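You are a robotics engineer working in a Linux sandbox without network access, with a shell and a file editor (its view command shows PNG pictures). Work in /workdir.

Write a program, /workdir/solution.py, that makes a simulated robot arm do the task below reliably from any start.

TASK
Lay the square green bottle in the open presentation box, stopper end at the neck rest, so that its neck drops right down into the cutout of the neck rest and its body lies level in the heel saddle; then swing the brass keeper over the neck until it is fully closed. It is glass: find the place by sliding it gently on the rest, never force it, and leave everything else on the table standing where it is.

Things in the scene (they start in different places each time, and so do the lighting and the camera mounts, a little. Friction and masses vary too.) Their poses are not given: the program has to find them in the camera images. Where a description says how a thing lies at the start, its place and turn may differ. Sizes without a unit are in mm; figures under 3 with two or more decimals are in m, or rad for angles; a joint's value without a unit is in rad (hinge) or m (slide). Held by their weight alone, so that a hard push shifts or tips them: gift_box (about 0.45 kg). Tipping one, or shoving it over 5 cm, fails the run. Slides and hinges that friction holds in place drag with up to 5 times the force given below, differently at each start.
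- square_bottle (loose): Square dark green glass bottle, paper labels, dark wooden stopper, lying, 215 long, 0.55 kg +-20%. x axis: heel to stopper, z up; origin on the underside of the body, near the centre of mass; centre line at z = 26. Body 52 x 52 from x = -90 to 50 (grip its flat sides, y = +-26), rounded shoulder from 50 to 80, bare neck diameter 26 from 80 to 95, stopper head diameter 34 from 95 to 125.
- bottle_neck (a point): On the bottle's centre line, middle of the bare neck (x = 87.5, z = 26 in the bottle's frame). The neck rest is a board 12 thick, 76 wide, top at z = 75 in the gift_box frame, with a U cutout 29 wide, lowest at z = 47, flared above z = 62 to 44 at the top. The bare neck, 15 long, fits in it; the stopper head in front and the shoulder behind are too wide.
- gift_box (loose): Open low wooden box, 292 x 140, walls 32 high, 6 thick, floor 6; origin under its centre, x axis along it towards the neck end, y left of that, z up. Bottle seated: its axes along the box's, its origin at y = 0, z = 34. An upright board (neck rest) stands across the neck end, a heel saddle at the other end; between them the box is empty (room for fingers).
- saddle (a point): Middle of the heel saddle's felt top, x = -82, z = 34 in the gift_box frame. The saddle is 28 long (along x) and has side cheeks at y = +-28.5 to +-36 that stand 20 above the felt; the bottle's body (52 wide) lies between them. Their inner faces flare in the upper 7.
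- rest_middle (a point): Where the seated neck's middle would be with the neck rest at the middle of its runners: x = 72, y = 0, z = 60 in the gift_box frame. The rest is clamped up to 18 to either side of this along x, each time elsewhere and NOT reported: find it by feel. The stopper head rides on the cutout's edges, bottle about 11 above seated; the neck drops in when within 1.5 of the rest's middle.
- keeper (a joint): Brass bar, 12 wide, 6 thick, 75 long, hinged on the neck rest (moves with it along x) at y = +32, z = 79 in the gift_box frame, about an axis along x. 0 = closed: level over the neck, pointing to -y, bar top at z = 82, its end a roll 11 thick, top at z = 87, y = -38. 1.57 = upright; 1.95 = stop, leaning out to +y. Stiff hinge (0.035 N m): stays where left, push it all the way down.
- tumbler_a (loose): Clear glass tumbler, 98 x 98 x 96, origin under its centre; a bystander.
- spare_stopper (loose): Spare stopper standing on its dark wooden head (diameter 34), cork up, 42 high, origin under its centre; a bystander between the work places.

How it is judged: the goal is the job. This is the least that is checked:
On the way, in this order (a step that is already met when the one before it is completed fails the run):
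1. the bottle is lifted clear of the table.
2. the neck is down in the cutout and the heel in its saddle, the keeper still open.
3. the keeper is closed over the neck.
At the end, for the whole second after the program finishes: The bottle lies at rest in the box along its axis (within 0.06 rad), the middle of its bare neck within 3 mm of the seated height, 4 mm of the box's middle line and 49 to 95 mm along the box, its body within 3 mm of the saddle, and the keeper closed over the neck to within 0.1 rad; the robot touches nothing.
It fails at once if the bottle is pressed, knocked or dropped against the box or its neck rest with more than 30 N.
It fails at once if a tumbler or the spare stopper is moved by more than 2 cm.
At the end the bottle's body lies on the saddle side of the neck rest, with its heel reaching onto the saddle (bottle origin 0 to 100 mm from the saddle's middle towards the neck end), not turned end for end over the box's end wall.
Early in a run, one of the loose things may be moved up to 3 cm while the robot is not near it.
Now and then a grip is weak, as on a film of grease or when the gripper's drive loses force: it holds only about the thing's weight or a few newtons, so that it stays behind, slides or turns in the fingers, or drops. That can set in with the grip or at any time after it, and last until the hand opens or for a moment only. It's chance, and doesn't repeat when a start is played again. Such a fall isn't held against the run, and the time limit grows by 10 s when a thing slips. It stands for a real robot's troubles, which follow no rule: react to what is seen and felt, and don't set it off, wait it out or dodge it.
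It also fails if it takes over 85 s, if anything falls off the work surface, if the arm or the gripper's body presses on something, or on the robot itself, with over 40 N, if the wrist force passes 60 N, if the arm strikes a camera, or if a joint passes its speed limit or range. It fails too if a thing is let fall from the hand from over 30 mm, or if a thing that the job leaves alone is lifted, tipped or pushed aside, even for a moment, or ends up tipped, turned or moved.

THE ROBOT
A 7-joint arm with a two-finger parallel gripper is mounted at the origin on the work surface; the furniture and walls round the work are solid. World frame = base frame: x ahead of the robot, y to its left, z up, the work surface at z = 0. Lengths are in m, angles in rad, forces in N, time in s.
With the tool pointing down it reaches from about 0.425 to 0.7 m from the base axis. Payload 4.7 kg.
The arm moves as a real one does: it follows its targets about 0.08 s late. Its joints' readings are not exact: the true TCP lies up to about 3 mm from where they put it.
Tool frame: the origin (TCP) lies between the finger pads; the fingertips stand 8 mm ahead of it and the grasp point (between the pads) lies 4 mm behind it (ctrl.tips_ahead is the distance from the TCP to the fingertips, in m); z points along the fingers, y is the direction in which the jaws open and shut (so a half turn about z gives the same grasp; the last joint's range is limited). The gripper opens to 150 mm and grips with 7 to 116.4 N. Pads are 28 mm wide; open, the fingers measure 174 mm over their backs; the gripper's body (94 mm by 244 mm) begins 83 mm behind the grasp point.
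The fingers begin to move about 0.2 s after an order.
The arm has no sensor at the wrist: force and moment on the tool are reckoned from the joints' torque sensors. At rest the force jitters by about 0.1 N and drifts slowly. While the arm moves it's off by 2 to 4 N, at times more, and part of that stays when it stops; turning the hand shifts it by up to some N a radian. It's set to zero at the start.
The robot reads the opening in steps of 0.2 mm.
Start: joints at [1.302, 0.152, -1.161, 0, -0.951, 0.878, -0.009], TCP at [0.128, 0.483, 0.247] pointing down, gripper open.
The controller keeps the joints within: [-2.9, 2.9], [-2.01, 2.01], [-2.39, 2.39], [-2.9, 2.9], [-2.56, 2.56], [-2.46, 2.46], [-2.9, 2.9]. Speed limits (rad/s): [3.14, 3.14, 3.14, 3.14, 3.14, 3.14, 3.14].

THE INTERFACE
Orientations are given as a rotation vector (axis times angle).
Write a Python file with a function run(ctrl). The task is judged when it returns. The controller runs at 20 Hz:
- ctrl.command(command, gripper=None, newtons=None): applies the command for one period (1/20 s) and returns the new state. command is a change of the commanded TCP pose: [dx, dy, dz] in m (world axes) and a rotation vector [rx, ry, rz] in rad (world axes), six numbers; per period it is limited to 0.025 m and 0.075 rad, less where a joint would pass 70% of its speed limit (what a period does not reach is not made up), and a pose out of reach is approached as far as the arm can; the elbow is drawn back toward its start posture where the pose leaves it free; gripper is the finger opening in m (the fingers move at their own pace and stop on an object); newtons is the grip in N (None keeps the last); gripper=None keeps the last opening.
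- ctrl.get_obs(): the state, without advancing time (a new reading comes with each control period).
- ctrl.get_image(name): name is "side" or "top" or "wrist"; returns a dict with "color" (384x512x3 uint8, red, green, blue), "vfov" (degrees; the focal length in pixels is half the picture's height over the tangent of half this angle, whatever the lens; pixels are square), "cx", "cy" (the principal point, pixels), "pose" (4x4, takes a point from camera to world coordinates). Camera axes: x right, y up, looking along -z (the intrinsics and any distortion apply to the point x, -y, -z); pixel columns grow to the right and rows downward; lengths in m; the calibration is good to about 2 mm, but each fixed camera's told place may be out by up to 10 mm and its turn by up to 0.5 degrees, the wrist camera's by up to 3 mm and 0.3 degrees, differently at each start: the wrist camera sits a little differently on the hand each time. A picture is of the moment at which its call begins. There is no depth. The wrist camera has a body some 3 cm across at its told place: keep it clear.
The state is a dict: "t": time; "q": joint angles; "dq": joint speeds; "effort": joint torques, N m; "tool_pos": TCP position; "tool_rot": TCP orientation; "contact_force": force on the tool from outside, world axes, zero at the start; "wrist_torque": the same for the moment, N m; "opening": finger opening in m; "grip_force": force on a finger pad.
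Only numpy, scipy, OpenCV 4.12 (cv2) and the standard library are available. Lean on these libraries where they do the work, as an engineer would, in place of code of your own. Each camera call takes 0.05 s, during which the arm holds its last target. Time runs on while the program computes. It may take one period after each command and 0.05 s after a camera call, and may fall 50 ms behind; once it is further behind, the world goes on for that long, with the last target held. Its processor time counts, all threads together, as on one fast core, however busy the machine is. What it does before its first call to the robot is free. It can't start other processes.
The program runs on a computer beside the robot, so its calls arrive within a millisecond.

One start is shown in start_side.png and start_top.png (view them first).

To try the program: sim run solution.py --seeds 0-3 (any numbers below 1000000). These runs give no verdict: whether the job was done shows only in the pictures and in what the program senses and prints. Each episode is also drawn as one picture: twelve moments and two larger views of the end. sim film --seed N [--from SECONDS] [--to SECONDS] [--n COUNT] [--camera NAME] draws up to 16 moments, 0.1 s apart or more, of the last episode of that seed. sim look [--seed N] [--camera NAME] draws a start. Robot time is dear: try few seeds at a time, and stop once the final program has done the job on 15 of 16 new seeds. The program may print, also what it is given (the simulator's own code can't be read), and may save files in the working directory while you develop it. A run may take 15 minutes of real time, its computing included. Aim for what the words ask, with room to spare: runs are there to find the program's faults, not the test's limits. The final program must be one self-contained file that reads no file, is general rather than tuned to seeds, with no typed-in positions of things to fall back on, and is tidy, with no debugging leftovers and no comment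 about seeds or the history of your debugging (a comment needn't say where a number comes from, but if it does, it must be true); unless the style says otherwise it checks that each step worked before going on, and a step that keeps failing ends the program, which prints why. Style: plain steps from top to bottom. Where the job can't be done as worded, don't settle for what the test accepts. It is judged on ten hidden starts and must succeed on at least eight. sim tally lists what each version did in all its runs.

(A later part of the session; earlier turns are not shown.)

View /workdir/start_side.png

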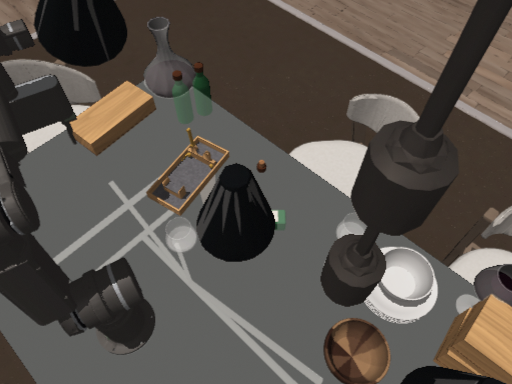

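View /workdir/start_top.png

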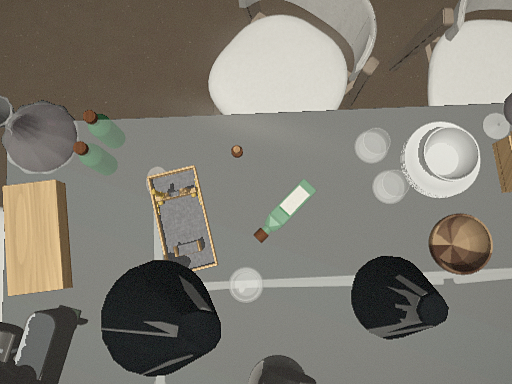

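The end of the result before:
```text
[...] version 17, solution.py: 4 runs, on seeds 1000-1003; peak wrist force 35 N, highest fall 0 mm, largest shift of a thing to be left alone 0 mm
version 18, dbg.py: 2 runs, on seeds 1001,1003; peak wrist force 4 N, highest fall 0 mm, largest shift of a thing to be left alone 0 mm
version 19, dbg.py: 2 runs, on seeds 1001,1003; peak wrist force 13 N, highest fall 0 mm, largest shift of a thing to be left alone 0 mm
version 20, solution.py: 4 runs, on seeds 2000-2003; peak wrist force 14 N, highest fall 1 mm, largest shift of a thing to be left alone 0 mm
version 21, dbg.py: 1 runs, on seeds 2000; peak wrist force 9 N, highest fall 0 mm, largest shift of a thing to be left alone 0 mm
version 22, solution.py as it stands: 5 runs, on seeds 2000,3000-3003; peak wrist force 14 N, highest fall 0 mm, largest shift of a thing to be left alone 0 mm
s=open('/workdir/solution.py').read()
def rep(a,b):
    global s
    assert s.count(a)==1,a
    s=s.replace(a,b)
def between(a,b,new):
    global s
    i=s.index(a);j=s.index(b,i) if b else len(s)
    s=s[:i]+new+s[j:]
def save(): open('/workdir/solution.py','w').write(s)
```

```bash
cd /workdir && sed -n 284,570p solution.py; tail -5 solution.py
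```

```text
# ---------------------------------------------------------------- motion

class Robot:
    """Moves the hand, keeping track of the commanded pose, and watches the force and the grip."""

    def __init__(self, ctrl):
        self.ctrl = ctrl
        self.state = ctrl.get_obs()
        self.target = self.hand()
        self.forces = [self.state["contact_force"]]
        self.holding = False
        self.grasp = None  # hand pose in which the bottle was last gripped

    def hand(self):
        T = pose(*self.state["tool_pos"])
        T[:3, :3] = Rotation.from_rotvec(self.state["tool_rot"]).as_matrix()
        return T @ pose(yaw=np.pi, roll=np.pi)

    def force(self, periods=3):
        return np.mean(self.forces[-periods:], axis=0)

    def look(self, camera="wrist"):
        """Take a picture; hand() then gives the pose in which it was taken."""
        self.state = self.ctrl.get_obs()
        return View(self.ctrl.get_image(camera), camera == "wrist")

    def step(self, target=None, **gripper):
        target = self.target if target is None else target
        turn = Rotation.from_matrix(target[:3, :3] @ self.target[:3, :3].T).as_rotvec()
        self.state = self.ctrl.command(np.r_[target[:3, 3] - self.target[:3, 3], turn], **gripper)
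        self.target = target
        self.forces.append(self.state["contact_force"])
        if self.holding and self.state["opening"] < 0.045:
            self.holding = False
            raise Setback("the bottle slid out of the fingers")

    def wait(self, seconds):
        for _ in range(round(seconds / 0.05)):
            self.step()

    def follow(self, poses, limit=BUMP):
        """Step through poses; on meeting a force over limit, step back and give up."""
        free, passed = self.force(), [self.target]
        for target in poses:
            self.step(target)
            passed.append(target)
            if norm(self.force(2) - free) > limit:
                for target in passed[:-8:-1]:
                    self.step(target)
                raise Bump("the hand met something in its way")

    def move(self, goal, speed=0.35, via_radius=None, limit=BUMP):
        """Move smoothly, swinging about the base so that the last joint never passes through its gap."""
        def polar(T):
            _, _, z, yaw, pitch, roll = numbers(T)
            return np.array([azimuth(T), norm(T[:2, 3]), z, wrap(yaw - azimuth(T)), pitch, roll])

        def along(s):
            a, r, z, twist, pitch, roll = start + s * change
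            r -= dip * np.sin(np.pi * s)
            return pose(r * np.cos(a), r * np.sin(a), z, a + twist, pitch, roll)

        start = polar(self.target)
        change = polar(goal) - start
        dip = max(0.0, start[1] + change[1] / 2 - via_radius) * min(1.0, abs(change[0]) / 0.4) if via_radius else 0.0
        length = norm(goal[:3, 3] - self.target[:3, 3]) + dip
        turn = norm([change[0] + change[3], change[4], change[5]])
        seconds = max(1.5 * length / speed, 1.5 * turn / 1.4, 2.2 * np.sqrt(length), 0.2)
        s = np.linspace(0, 1, int(seconds / 0.05) + 2)[1:]
        self.follow(map(along, 3 * s ** 2 - 2 * s ** 3), limit)

    def settle(self, tolerance=0.001):
        """Wait for the joints to work off their friction."""
        self.wait(0.2)
        for _ in range(14):
            if norm((self.hand() - self.target)[:3, 3]) < tolerance and max(abs(self.state["dq"])) < 0.02:
                return
            self.step()

    def take_bearings(self):
        """Come to rest in free air and take the measured pose as the commanded one."""
        self.wait(0.7)
        self.target = self.hand()

    def lower(self, depth, speed, newtons):
        """Go down by at most depth until the hand is held up with newtons. True if it was."""
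        free = []
        for _ in range(int(depth / speed / 0.05)):
            self.step(pose(z=-speed * 0.05) @ self.target)
            free = free if len(free) >= 8 else free + [self.force(1)[2]]
            if self.force()[2] - np.median(free) > newtons:
                return True
        return False

    def to_height(self, z=TRAVEL_Z):
        self.move(pose(z=z - self.target[2, 3]) @ self.target)

    def set_jaws(self, opening, newtons=GRIP):
        self.holding = False
        self.step(gripper=opening, newtons=newtons)
        self.wait(0.2)
        for _ in range(20):
            before = self.state["opening"]
            self.wait(0.1)
            if abs(self.state["opening"] - before) < 0.0005:
                return


def lamp_room(hand):
    """Angle by which the arm may still swing to the right before it comes near the low lamp (< 0: too near).

    The forearm sets the limit; with the arm drawn in, the wrist's housing sets an earlier one.
    """
    wrist = hand @ pose(z=0.4)
    return azimuth(wrist) - max(-0.27, -0.20 - 2 * (norm(wrist[:2, 3]) - 0.42))


def tilted_from_lamp(hand):
    """The hand tilted a little about its TCP where that is needed to take the wrist away from the low lamp."""
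    tilt = np.clip(-1.2 * lamp_room(hand), 0, 0.09)
    frame = pose(*hand[:3, 3], azimuth(hand))
    return frame @ pose(roll=-tilt) @ inv(frame) @ hand


def viewpoint(thing, back):
    """Hand pose at travel height, back from a thing along its x, kept within the arm's limits."""
    T = pose(*thing[:3, 3], numbers(thing)[3]) @ pose(-back)
    a, r = azimuth(T), np.clip(norm(T[:2, 3]), 0.44, 0.68)
    a -= min(0.0, lamp_room(pose(yaw=a) @ pose(r)))
    return pose(r * np.cos(a), r * np.sin(a), TRAVEL_Z, a + np.clip(wrap(numbers(T)[3] - a), -MAX_TWIST, MAX_TWIST))


def twist(T):
    """How far a hand facing along T would be turned against the arm's plane."""
    return abs(wrap(numbers(T)[3] - azimuth(T)))


# ---------------------------------------------------------------- steps

def survey(robot):
    """Rough poses of the box, the bottle and the spare stopper from the top camera."""
    if azimuth(robot.target) < 0.9:
        robot.move(pose(yaw=1.0) @ pose(0.48, 0, TRAVEL_Z))
    view, middle, span = robot.look("top"), (0.5, 0.0), WORK_WIDTH
    box_score, box = search(view, box_pattern, 0.032, middle, span, np.arange(-np.pi, np.pi, 0.07))
    bottle_score, bottle = search(view, bottle_pattern, 0.035, middle, span, np.arange(-np.pi, np.pi, 0.1))
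    if box_score < 0.25 or bottle_score < 0.4:
        raise Failure("the top camera does not show the " + ("box" if box_score < 0.25 else "bottle"))
    view.hide(bottle, BOTTLE_PARTS)
    view.hide(box, [("wood", np.array(list(product((-0.155, 0.155), (-0.085, 0.085), (0.0,)))))])
    _, stopper = search(view, stopper_pattern, 0.03, (box[:2, 3] + bottle[:2, 3]) / 2, 0.25, [0])
    return box, bottle, stopper


def spot_bottle(view, rough):
    """Pose of the bottle, lying anyhow near rough, in one wrist picture."""
    matches = [search(view, bottle_pattern, z, rough[:2, 3], 0.07, np.arange(-np.pi, np.pi, 0.08))
               for z in (0.035, 0.075)]
    bottle = max(matches, key=lambda match: match[0])[1]
    bottle, share = fit([view], bottle_edges, bottle, [0.02, 0.02, 0.02, 0.1, 0.15, 0], (10, 6, 3, 2.5))
    if share < 0.5:
        raise Setback("the wrist camera does not show the bottle where it was expected")
    return bottle


def find_bottle(robot, rough):
    """Exact pose of the bottle from two wrist pictures that agree. Leaves the hand above it."""
    for _ in range(3):
        robot.move(viewpoint(rough, 0.05), via_radius=0.55)
        robot.take_bearings()
        views = [robot.look()]
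        rough = spot_bottle(views[0], rough)
        robot.move(pose(z=min(0.0, rough[2, 3] + 0.13 - TRAVEL_Z)) @ viewpoint(rough, 0.0))
        robot.settle(0.002)
        views.append(robot.look())
        bottle, share = fit(views, bottle_edges, rough, [0.01, 0.01, 0.02, 0.05, 0.15, 0], (5, 2.5))
        x, y, z, yaw, pitch, _ = numbers(bottle)
        if z < LYING_Z + 0.010 and abs(pitch) < 0.07:  # flat on the table
            bottle, share = fit(views, bottle_edges, pose(x, y, z, yaw), [0.01, 0.01, 0.004, 0.05, 0, 0], (4, 2.5))
            bottle[2, 3] = LYING_Z
        if share > 0.55:
            return bottle
    raise Setback("the pictures of the bottle disagree")


def on_table(bottle):
    return np.isclose(bottle[2, 3], LYING_Z)


def grasp_on(bottle, offset):
    """Hand pose with the pads on the bottle's flat sides, shifted and turned by offset from its centre of mass."""
    x, y, z, yaw, pitch, _ = numbers(bottle)
    return tilted_from_lamp(pose(x, y, z - 0.003, yaw, np.clip(pitch, -0.3, 0.3)) @ offset)


def seating_grasp(bottle, box):
    """The camera faces the neck. For a box near the low lamp the hand leans that way, to keep the wrist out."""
    lean = next((a for a in (0.0, 0.08, 0.16) if lamp_room(box.seat(-SHORT - 0.015) @ pose(pitch=a)) > 0), 0.24)
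    return grasp_on(bottle, pose(pitch=lean))


def gap(T, half_size, points):
    """Least distance of points from a column of the given half size about the z axis of T (< 0: inside)."""
    return (abs(apply(inv(T), points)[:, :2]) - half_size).max(axis=1).min()


def hand_room(grasp, box):
    """Clearance of a hand coming down to the table from the keeper, the box's walls and the tall tableware."""
    keeper = list(product(np.linspace(0.048, 0.096, 4), (0.029, 0.066), (0.12, 0.155)))
    walls = [(x, y, 0.032) for x, y in product(np.linspace(-0.146, 0.146, 16), np.linspace(-0.07, 0.07, 8))]
    body_ends = apply(grasp, [(0, -0.075, 0.14), (0, 0.075, 0.14)])[:, :2]
    far_left_corner = np.maximum(0.43 - body_ends[:, 1], 0.735 - norm(body_ends, axis=1)).min() - BODY[0]
    return min(gap(grasp, BODY, apply(box.pose, keeper)), gap(grasp, FINGERS, apply(box.pose, walls)), far_left_corner)


def approach(robot, grasp):
    robot.move(grasp @ pose(z=robot.target[2, 3] - grasp[2, 3]))
    robot.move(grasp @ pose(z=0.065), speed=0.2, limit=12)
    robot.settle(0.002)


def grip(robot, grasp, newtons):
    robot.move(grasp, speed=0.055, limit=8)
    robot.settle()
    robot.set_jaws(0.035, newtons)
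    if not 0.048 < robot.state["opening"] < 0.058:
        raise Setback(f"the jaws closed to {robot.state['opening'] * 1000:.0f} mm, not on the bottle's flat sides")
    robot.holding, robot.grasp = True, grasp


def lies_awkwardly(bottle, box):
    """The hand cannot face a neck that points at the robot, nor come down close beside the keeper."""
    return twist(bottle) > MAX_TWIST or on_table(bottle) and hand_room(seating_grasp(bottle, box), box) < 0.008


def shift_bottle(robot, bottle, box, stopper):
    """Take the bottle in whatever way there is room for and lay it down near by where it can be taken properly."""
    def room(grasp):
        reach = norm(apply(grasp, [0, 0, 0.35])[:2])
        return min(hand_room(grasp, box), gap(grasp, FINGERS, [stopper[:3, 3]]) - 0.017,
                   0.03 + lamp_room(grasp) / 2, reach - 0.39, 0.75 - reach)

    def grasp_merit(choice):
        along, lean = choice
        return min(room(grasp_on(bottle, offset(along, lean))), 0.025) - 0.08 * abs(along) - 0.02 * abs(lean)

    def offset(along, lean):
        return pose(along, pitch=lean) @ pose(yaw=np.pi if twist(bottle) > 2.6 else 0.0)

    def spot_merit(spot):
        points = apply(spot, outline)
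        radii = norm(points[:, :2], axis=1)
        free = min(gap(box.pose, (0.146, 0.070), points) - 0.01, norm(points - stopper[:3, 3], axis=1).min() - 0.035,
                   radii.min() - 0.35, 0.74 - radii.max(),
                   room(spot @ inv(bottle) @ grasp), room(seating_grasp(spot, box)))
        return min(free, 0.03) - 0.1 * norm(spot[:2, 3] - bottle[:2, 3])

    choices = product((0.0, 0.03, -0.03, -0.05, -0.065), (0.0, -0.18, 0.18, -0.35, 0.35))
    grasp = grasp_on(bottle, offset(*max(choices, key=grasp_merit)))

    outline = list(product(np.linspace(-0.09, 0.125, 9), (-0.026, 0.026), (0,)))
    now, most = wrap(numbers(bottle)[3] - azimuth(bottle)), MAX_TWIST - 0.15
    twists = (-most, most) if abs(now) > most else (now,)
    places = [pose(dx, dy) @ bottle for dx, dy in product(np.arange(-0.1, 0.11, 0.025), repeat=2)]
    spot = max((pose(*p[:2, 3], LYING_Z, azimuth(p) + t) for p in places for t in twists), key=spot_merit)

    approach(robot, grasp)
    grip(robot, grasp, 1.6 * GRIP)
    robot.to_height(grasp[2, 3] + 0.075)
    robot.move(pose(z=0.075) @ spot @ inv(bottle) @ grasp)
    robot.move(pose(z=-0.04) @ robot.target, limit=12)
    put_down(robot, LYING_Z, 0.04, 10)
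    return spot


class Hold:
    """How the bottle sits in the hand, as the wrist camera sees it."""

    def __init__(self, robot, bottle):
        view, hand = robot.look(), robot.hand()
        pitch_leeway = 0.0 if on_table(bottle) else 0.05
        bottle = bottle @ pose(roll=numbers(inv(bottle) @ hand)[5] / 2)  # tilted jaws may or may not have rolled it
        bottle, share = fit([view], bottle_edges, bottle, [0.01, 0.01, 0.01, 0.02, pitch_leeway, 0])
        if share < 0.6:
            raise Setback("the bottle is not in the hand as it should be")
        self.bottle = inv(hand) @ bottle
        self.seen = self.see(view, hand, self.bottle)
    try:
        box = lay_bottle_in_box(robot)
        shut_keeper(robot, box)
    except (Failure, Setback) as failure:
        print("Stopped:", failure)
```

```bash
cd /workdir && python3 - <<'E'
exec(open('ed.py').read())
rep('''        free, passed = self.force(), [self.target]
''','''        if limit < BUMP:  # a fine limit needs a force zero that the last move's braking has not spoilt
            self.wait(0.25)
        free, passed = self.force(), [self.target]
''')
save()
E
sim run solution.py --seeds 4000-4003
```

```text
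seed 4000: ran (35.8 s, 0.45 s of it while the program computed)
  peaks (forces smoothed over 0.04 s; joint_speed as a share of its limit): {'wrist_N': 10.8, 'joint_speed': 0.4}
  printed:
    Bottle seated: neck [-0.1  0.1 -3.1] mm from the middle of its seat.
    Keeper closed: -0.03 rad.
seed 4001: ran (36.31 s, 0.51 s of it while the program computed)
  peaks (forces smoothed over 0.04 s; joint_speed as a share of its limit): {'wrist_N': 11.2, 'joint_speed': 0.38}
  printed:
    Bottle seated: neck [ 0.1 -0.2 -3.9] mm from the middle of its seat.
    Keeper closed: -0.02 rad.
seed 4002: stopped at 11.02 s: the arm or the gripper's body pressed on something with over 40 N (arm wrist1 on chandelier_1_c12) (11.02 s, 0.3 s of it while the program computed)
  peaks (forces smoothed over 0.04 s; joint_speed as a share of its limit): {'wrist_N': 7.41, 'joint_speed': 0.59}
seed 4003: ran (41.23 s, 0.47 s of it while the program computed)
  peaks (forces smoothed over 0.04 s; joint_speed as a share of its limit): {'wrist_N': 11.38, 'joint_speed': 0.5}
  printed:
    Bottle seated: neck [-0.7  0.2 -6.6] mm from the middle of its seat.
    Keeper closed: -0.02 rad.
seed 4000 drawn, picture: /workdir/pics/film_43_4000.png
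seed 4001 drawn, picture: /workdir/pics/film_43_4001.png
seed 4002 drawn, picture: /workdir/pics/film_43_4002.png
seed 4003 drawn, picture: /workdir/pics/film_43_4003.png
4 run
```

View /workdir/pics/film_43_4002.png

View /workdir/pics/film_43_4003.png

```bash
cd /workdir && ls; cat mkdbg.py; cat pl.py
```

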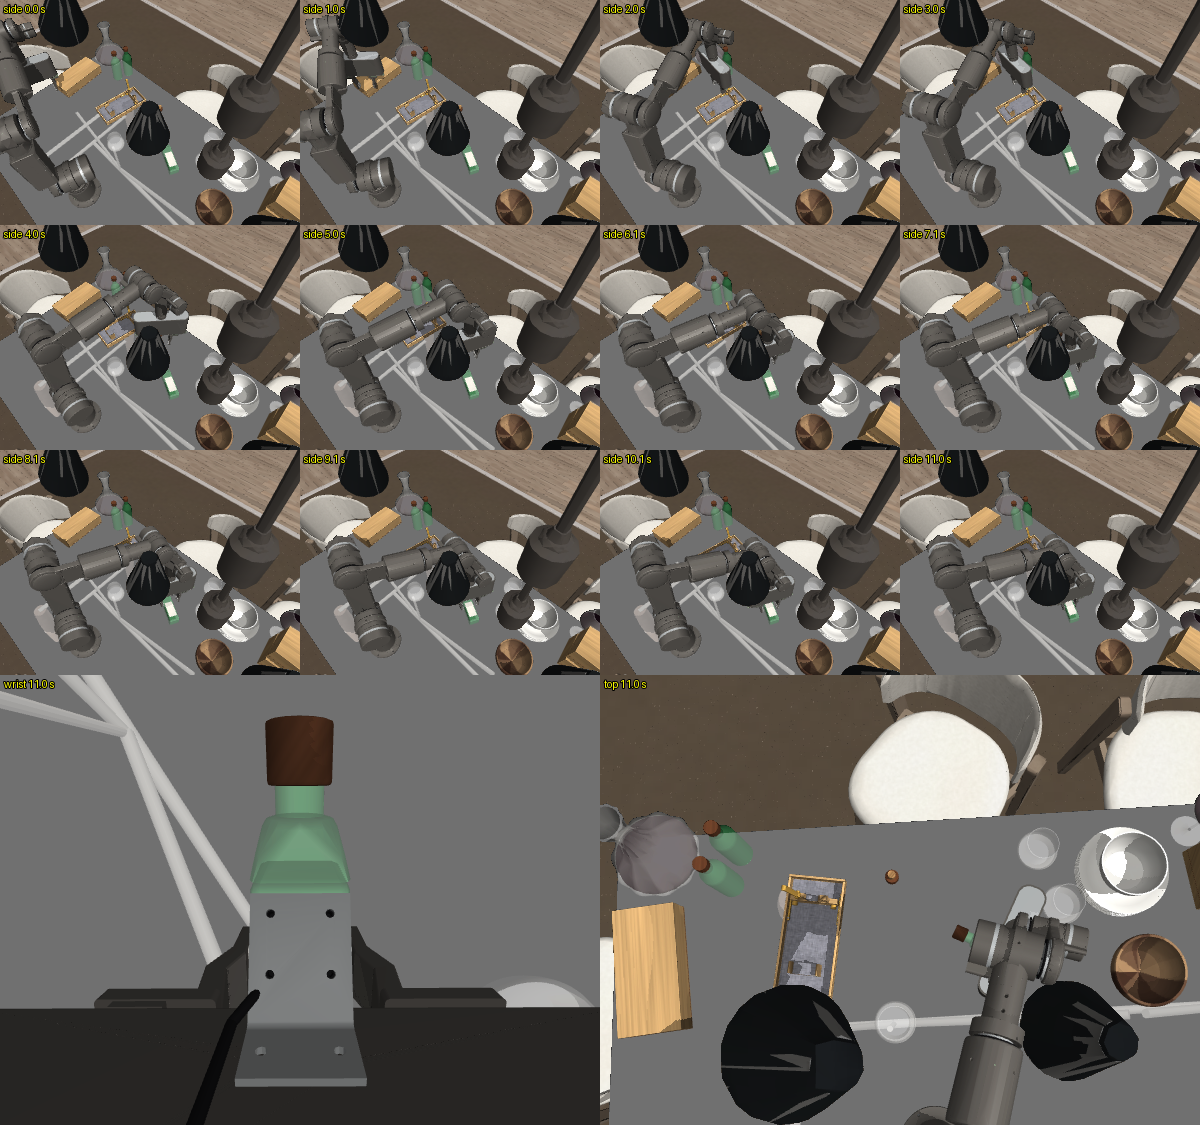

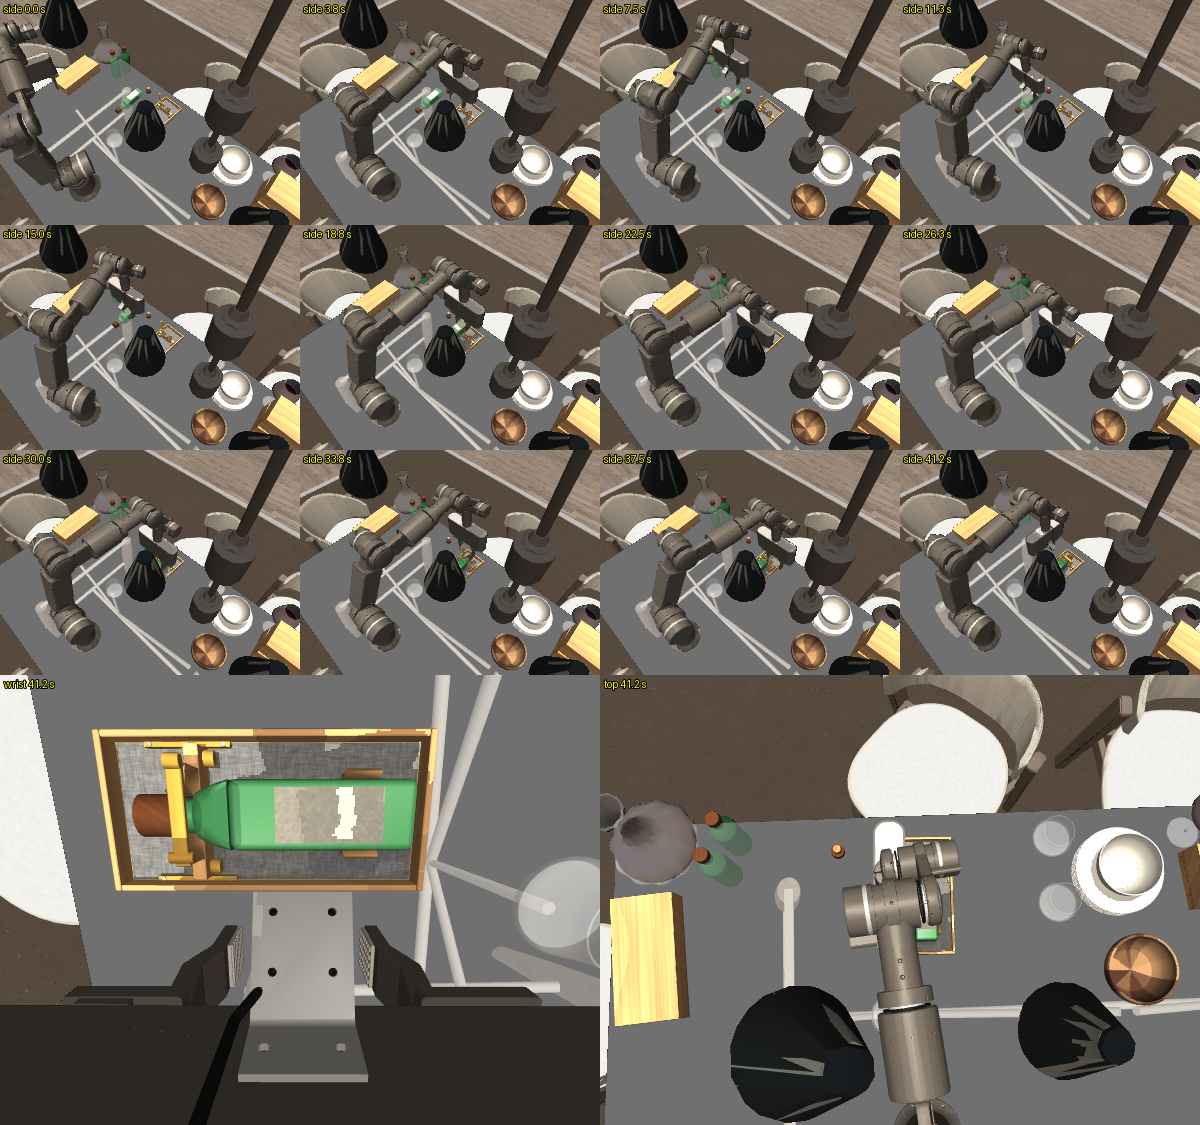

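```text
d
dbg.py
ed.py
hdr.py
hk.py
hk1.py
hk2.py
hk3.py
m.png
m1.png
mkdbg.py
mont.py
mv.py
o.png
out.txt
ov.py
p0.py
p1.py
p2.py
p3.py
part_vision.py
pics
pl.py
solution.py
start_side.png
start_top.png
t1.py
t10.py
t11.py
t12.py
t13.py
t14.py
t15.py
t16.py
t2.py
t3.py
t4.py
t5.py
t6.py
t7.py
t8.py
t9.py
u.py
vis.py
import sys
s=open('/workdir/solution.py').read()
s+='''
import pickle as _pk, os as _os, time as _tm
_run=run
def run(ctrl):
    np.set_printoptions(precision=4,suppress=True,linewidth=170)
    D=[];L=[];G=globals();cur={}
    class C:
        tips_ahead=ctrl.tips_ahead
        def get_obs(s): return ctrl.get_obs()
        def get_image(s,n):
            c=ctrl.get_image(n);D.append(dict(c,obs=ctrl.get_obs()));return c
        def command(s,c,**k):
            k=_hook(cur,L,k)
            o=ctrl.command(c,**k);L.append(dict(o,cmd=cur['r'].target[:3,3]+c[:3]));return o
    ri=Robot.__init__
    def init(s,c): ri(s,c);cur['r']=s
    Robot.__init__=init
    def w(n):
        f=G[n]
        def g(*a,**k):
            cur['stage']=n;cur['n']=len(L);print('%5.1f'%ctrl.get_obs()['t'],n);return f(*a,**k)
        G[n]=g
    for n in 'survey find_box find_bottle shift_bottle pick_up put_down carry_to_box line_up slide_into_cutout check_seated close_keeper check_closed'.split(): w(n)
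    f0=fit
    def f1(v,e,*a,**k):
        T,q=f0(v,e,*a,**k);nm='rim' if e is rim_edges else 'bot' if e is bottle_edges else 'kee'
        D[-1].setdefault('fits',[]).append((nm,T,q))
        if VERB or q<(.5 if nm=="kee" else .8): print('      ',len(D)-1,nm,numbers(T),'%.2f'%q)
        return T,q
    G['fit']=f1
    try: _run(C())
    finally: _pk.dump((D,L),open('/workdir/d/r_%d.pkl'%int(abs(D[0]['pose'][0,3])*1e6),'wb'));print('log r_%d'%int(abs(D[0]['pose'][0,3])*1e6))
def _hook(cur,L,k): return k
VERB=%s
'''.replace('VERB=%s','VERB='+(sys.argv[1] if len(sys.argv)>1 else '0'))
if len(sys.argv)>2: s+=open(sys.argv[2]).read()
open('/workdir/dbg.py','w').write(s)
from u import *; import sys; from solution import *
D,L=pickle.load(open('d/%s.pkl'%sys.argv[1],'rb'));a,b=map(float,sys.argv[2:4])
L=[o for o in L if a<=o['t']<=b];g=lambda k:np.array([o[k] for o in L]);t=g('t');p=g('tool_pos');c=g('cmd')
plot(t,[('x',np.c_[c[:,0],p[:,0]]*1e3),('y',np.c_[c[:,1],p[:,1]]*1e3),('z',np.c_[c[:,2],p[:,2]]*1e3),('F',g('contact_force')),('M',g('wrist_torque'))],W=1300,H=220)
```

```bash
cd /workdir && python3 mkdbg.py 1 && sim run dbg.py --seeds 4002; cat u.py; ls d | wc -l; ls t1[0-6].py; head -50 t16.py; cat p3.py | tail -40
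```

```text
seed 4002: stopped at 11.21 s: the arm or the gripper's body pressed on something with over 40 N (arm wrist1 on chandelier_1_c12) (11.21 s, 0.55 s of it while the program computed)
  peaks (forces smoothed over 0.04 s; joint_speed as a share of its limit): {'wrist_N': 7.5, 'joint_speed': 0.59}
  printed:
      0.1 survey
      0.3 find_box
           1 rim [ 0.4684  0.2788 -0.0006 -0.1199  0.      0.    ] 0.96
      2.9 find_bottle
           2 bot [ 0.4272 -0.1769  0.0152  1.11    0.0075  0.    ] 1.00
           3 bot [ 0.427  -0.1767  0.0175  1.1065  0.0093 -0.    ] 1.00
           3 bot [ 0.427  -0.1768  0.0162  1.1066  0.      0.    ] 1.00
      6.4 pick_up
           4 bot [ 0.4276 -0.1758  0.0239  1.1086  0.0078  0.    ] 1.00
           5 bot [ 0.4281 -0.1761  0.0257  1.1075  0.     -0.003 ] 0.99
           5 bot [ 0.4281 -0.1761  0.0259  1.1074  0.0029 -0.003 ] 1.00
    log r_316533
seed 4002 drawn, picture: /workdir/pics/film_44_4002.png
1 run
import pickle,numpy as np,cv2
np.set_printoptions(precision=4,suppress=True,linewidth=160)
def ray(c,u,v):
    f=192/np.tan(np.radians(c['vfov']/2))
    d=c['pose'][:3,:3]@np.array([(u-c['cx'])/f,-(v-c['cy'])/f,-1]);return c['pose'][:3,3],d/np.linalg.norm(d)
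def tri(*rs):
    A=sum(np.eye(3)-np.outer(d,d) for o,d in rs);b=sum((np.eye(3)-np.outer(d,d))@o for o,d in rs)
    p=np.linalg.solve(A,b);return p,[np.linalg.norm(np.cross(p-o,d)) for o,d in rs]
def onz(c,u,v,z):
    o,d=ray(c,u,v);return o+d*(z-o[2])/d[2]
def plot(t,rows,fn='m.png',W=1600,H=230):
    out=[]
    for name,Y in rows:
        Y=np.asarray(Y).reshape(len(t),-1);im=np.full((H,W,3),255,np.uint8);lo,hi=Y.min(),Y.max()+1e-9
        X=(t-t[0])/(t[-1]-t[0])*(W-70)+60
        for k in range(int(t[0])+1,int(t[-1])+1):
            x=int((k-t[0])/(t[-1]-t[0])*(W-70)+60);cv2.line(im,(x,0),(x,H),(225,)*3);cv2.putText(im,str(k),(x,H-3),0,.4,0)
        for g in np.linspace(lo,hi,5):
            y=int(H-15-(g-lo)/(hi-lo)*(H-30));cv2.line(im,(60,y),(W,y),(225,)*3);cv2.putText(im,'%.2f'%g,(0,y),0,.4,0)
        for j in range(Y.shape[1]):
            cv2.polylines(im,[np.c_[X,H-15-(Y[:,j]-lo)/(hi-lo)*(H-30)].astype(np.int32)],False,[(0,0,255),(0,160,0),(255,0,0),(0,0,0),(0,150,200),(200,0,200),(150,150,0)][j])
        cv2.putText(im,name,(70,14),0,.5,0);out.append(im)
    cv2.imwrite(fn,np.vstack(out))
19
t10.py
t11.py
t12.py
t13.py
t14.py
t15.py
t16.py
from u import *; import solution as S; from solution import *; import sys,glob
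f0=fit;Q=[0]
def f1(v,e,*a,**k):
    T,q=f0(v,e,*a,**k);Q[0]=q;return T,q
S.fit=f1
for f in sorted(glob.glob('d/r_*.pkl')):
  D=pickle.load(open(f,'rb'))[0]
  for i,d in enumerate(D):
    F={x[0]:x[1] for x in d.get('fits',[])}
    if 'rim' in F and 'kee' in F and 'bot' in F and d['obs']['tool_pos'][2]<.15:
      out=''
      for h,col in ((0,0),(.25,(150,145,140)),(.4,(130,130,130))):
        e=dict(d);im=d['color']*(1-h)+h*np.array(col)
        e['color']=np.uint8(cv2.GaussianBlur(np.float32(im),(0,0),.01+h*3));v=View(e,True);v.hide(F['bot'],BOTTLE_PARTS)
        b=Box.__new__(Box);b.pose=F['rim'];b.rest_x=REST_X;b.angle=None
        ok=b.find_keeper(v,KEEPER_OPEN);out+=' | %.1f %.2f q%.2f'%(b.rest_x*1e3,b.angle or 0,Q[0])
      print(f[2:10],i,out)
            check_seated(robot, box)
            return box
        except Setback as setback:
            print("Starting again:", setback)
            put_back(robot)
            rough_bottle = None if bottle is None else robot.hand()
    raise Failure("the bottle could not be seated")


def shut_keeper(robot, box):
    for _ in range(3):
        try:
            close_keeper(robot, box)
            check_closed(robot, box)
            return
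        except Setback as setback:
            print("Pushing the keeper again:", setback)
    raise Failure("the keeper could not be closed")


def run(ctrl):
    robot = Robot(ctrl)
    robot.step(gripper=OPEN, newtons=GRIP)
    try:
        box = lay_bottle_in_box(robot)
        shut_keeper(robot, box)
    except (Failure, Setback) as failure:
        print("Stopped:", failure)
def run(ctrl):
    np.set_printoptions(precision=4,suppress=True,linewidth=170)
    R=Robot(ctrl);R.step(gripper=.02)
    P=lambda a,r,z:pose(r*np.cos(a),r*np.sin(a),z,0)
    R.move(P(-.1,.48,.19));R.take_bearings()
    for r,z,a0 in ((.45,.19,-.26),(.42,.19,-.2),(.42,.065,-.17),(.45,.065,-.22),(.49,.065,-.31),(.49,.025,-.31),(.45,.025,-.24),(.42,.025,-.2)):
        R.move(P(a0,r,z),speed=.15);R.wait(.2);a=a0;hit=False;E=[]
        while a>-.44:
            a-=.0009/r;R.step(P(a,r,z));E.append(R.state['effort'])
            if len(E)>6 and np.max(abs(E[-1]-np.mean(E[-7:-2],0))[:3])>1.5: hit=True;break
        print(hit,r,z,'az %.3f'%azimuth(R.hand()),R.state['tool_pos'],R.state['q'],np.array(E)[-5:,0],E[-1]-E[-6])
        R.move(P(a+.12,r,z),speed=.15)
```

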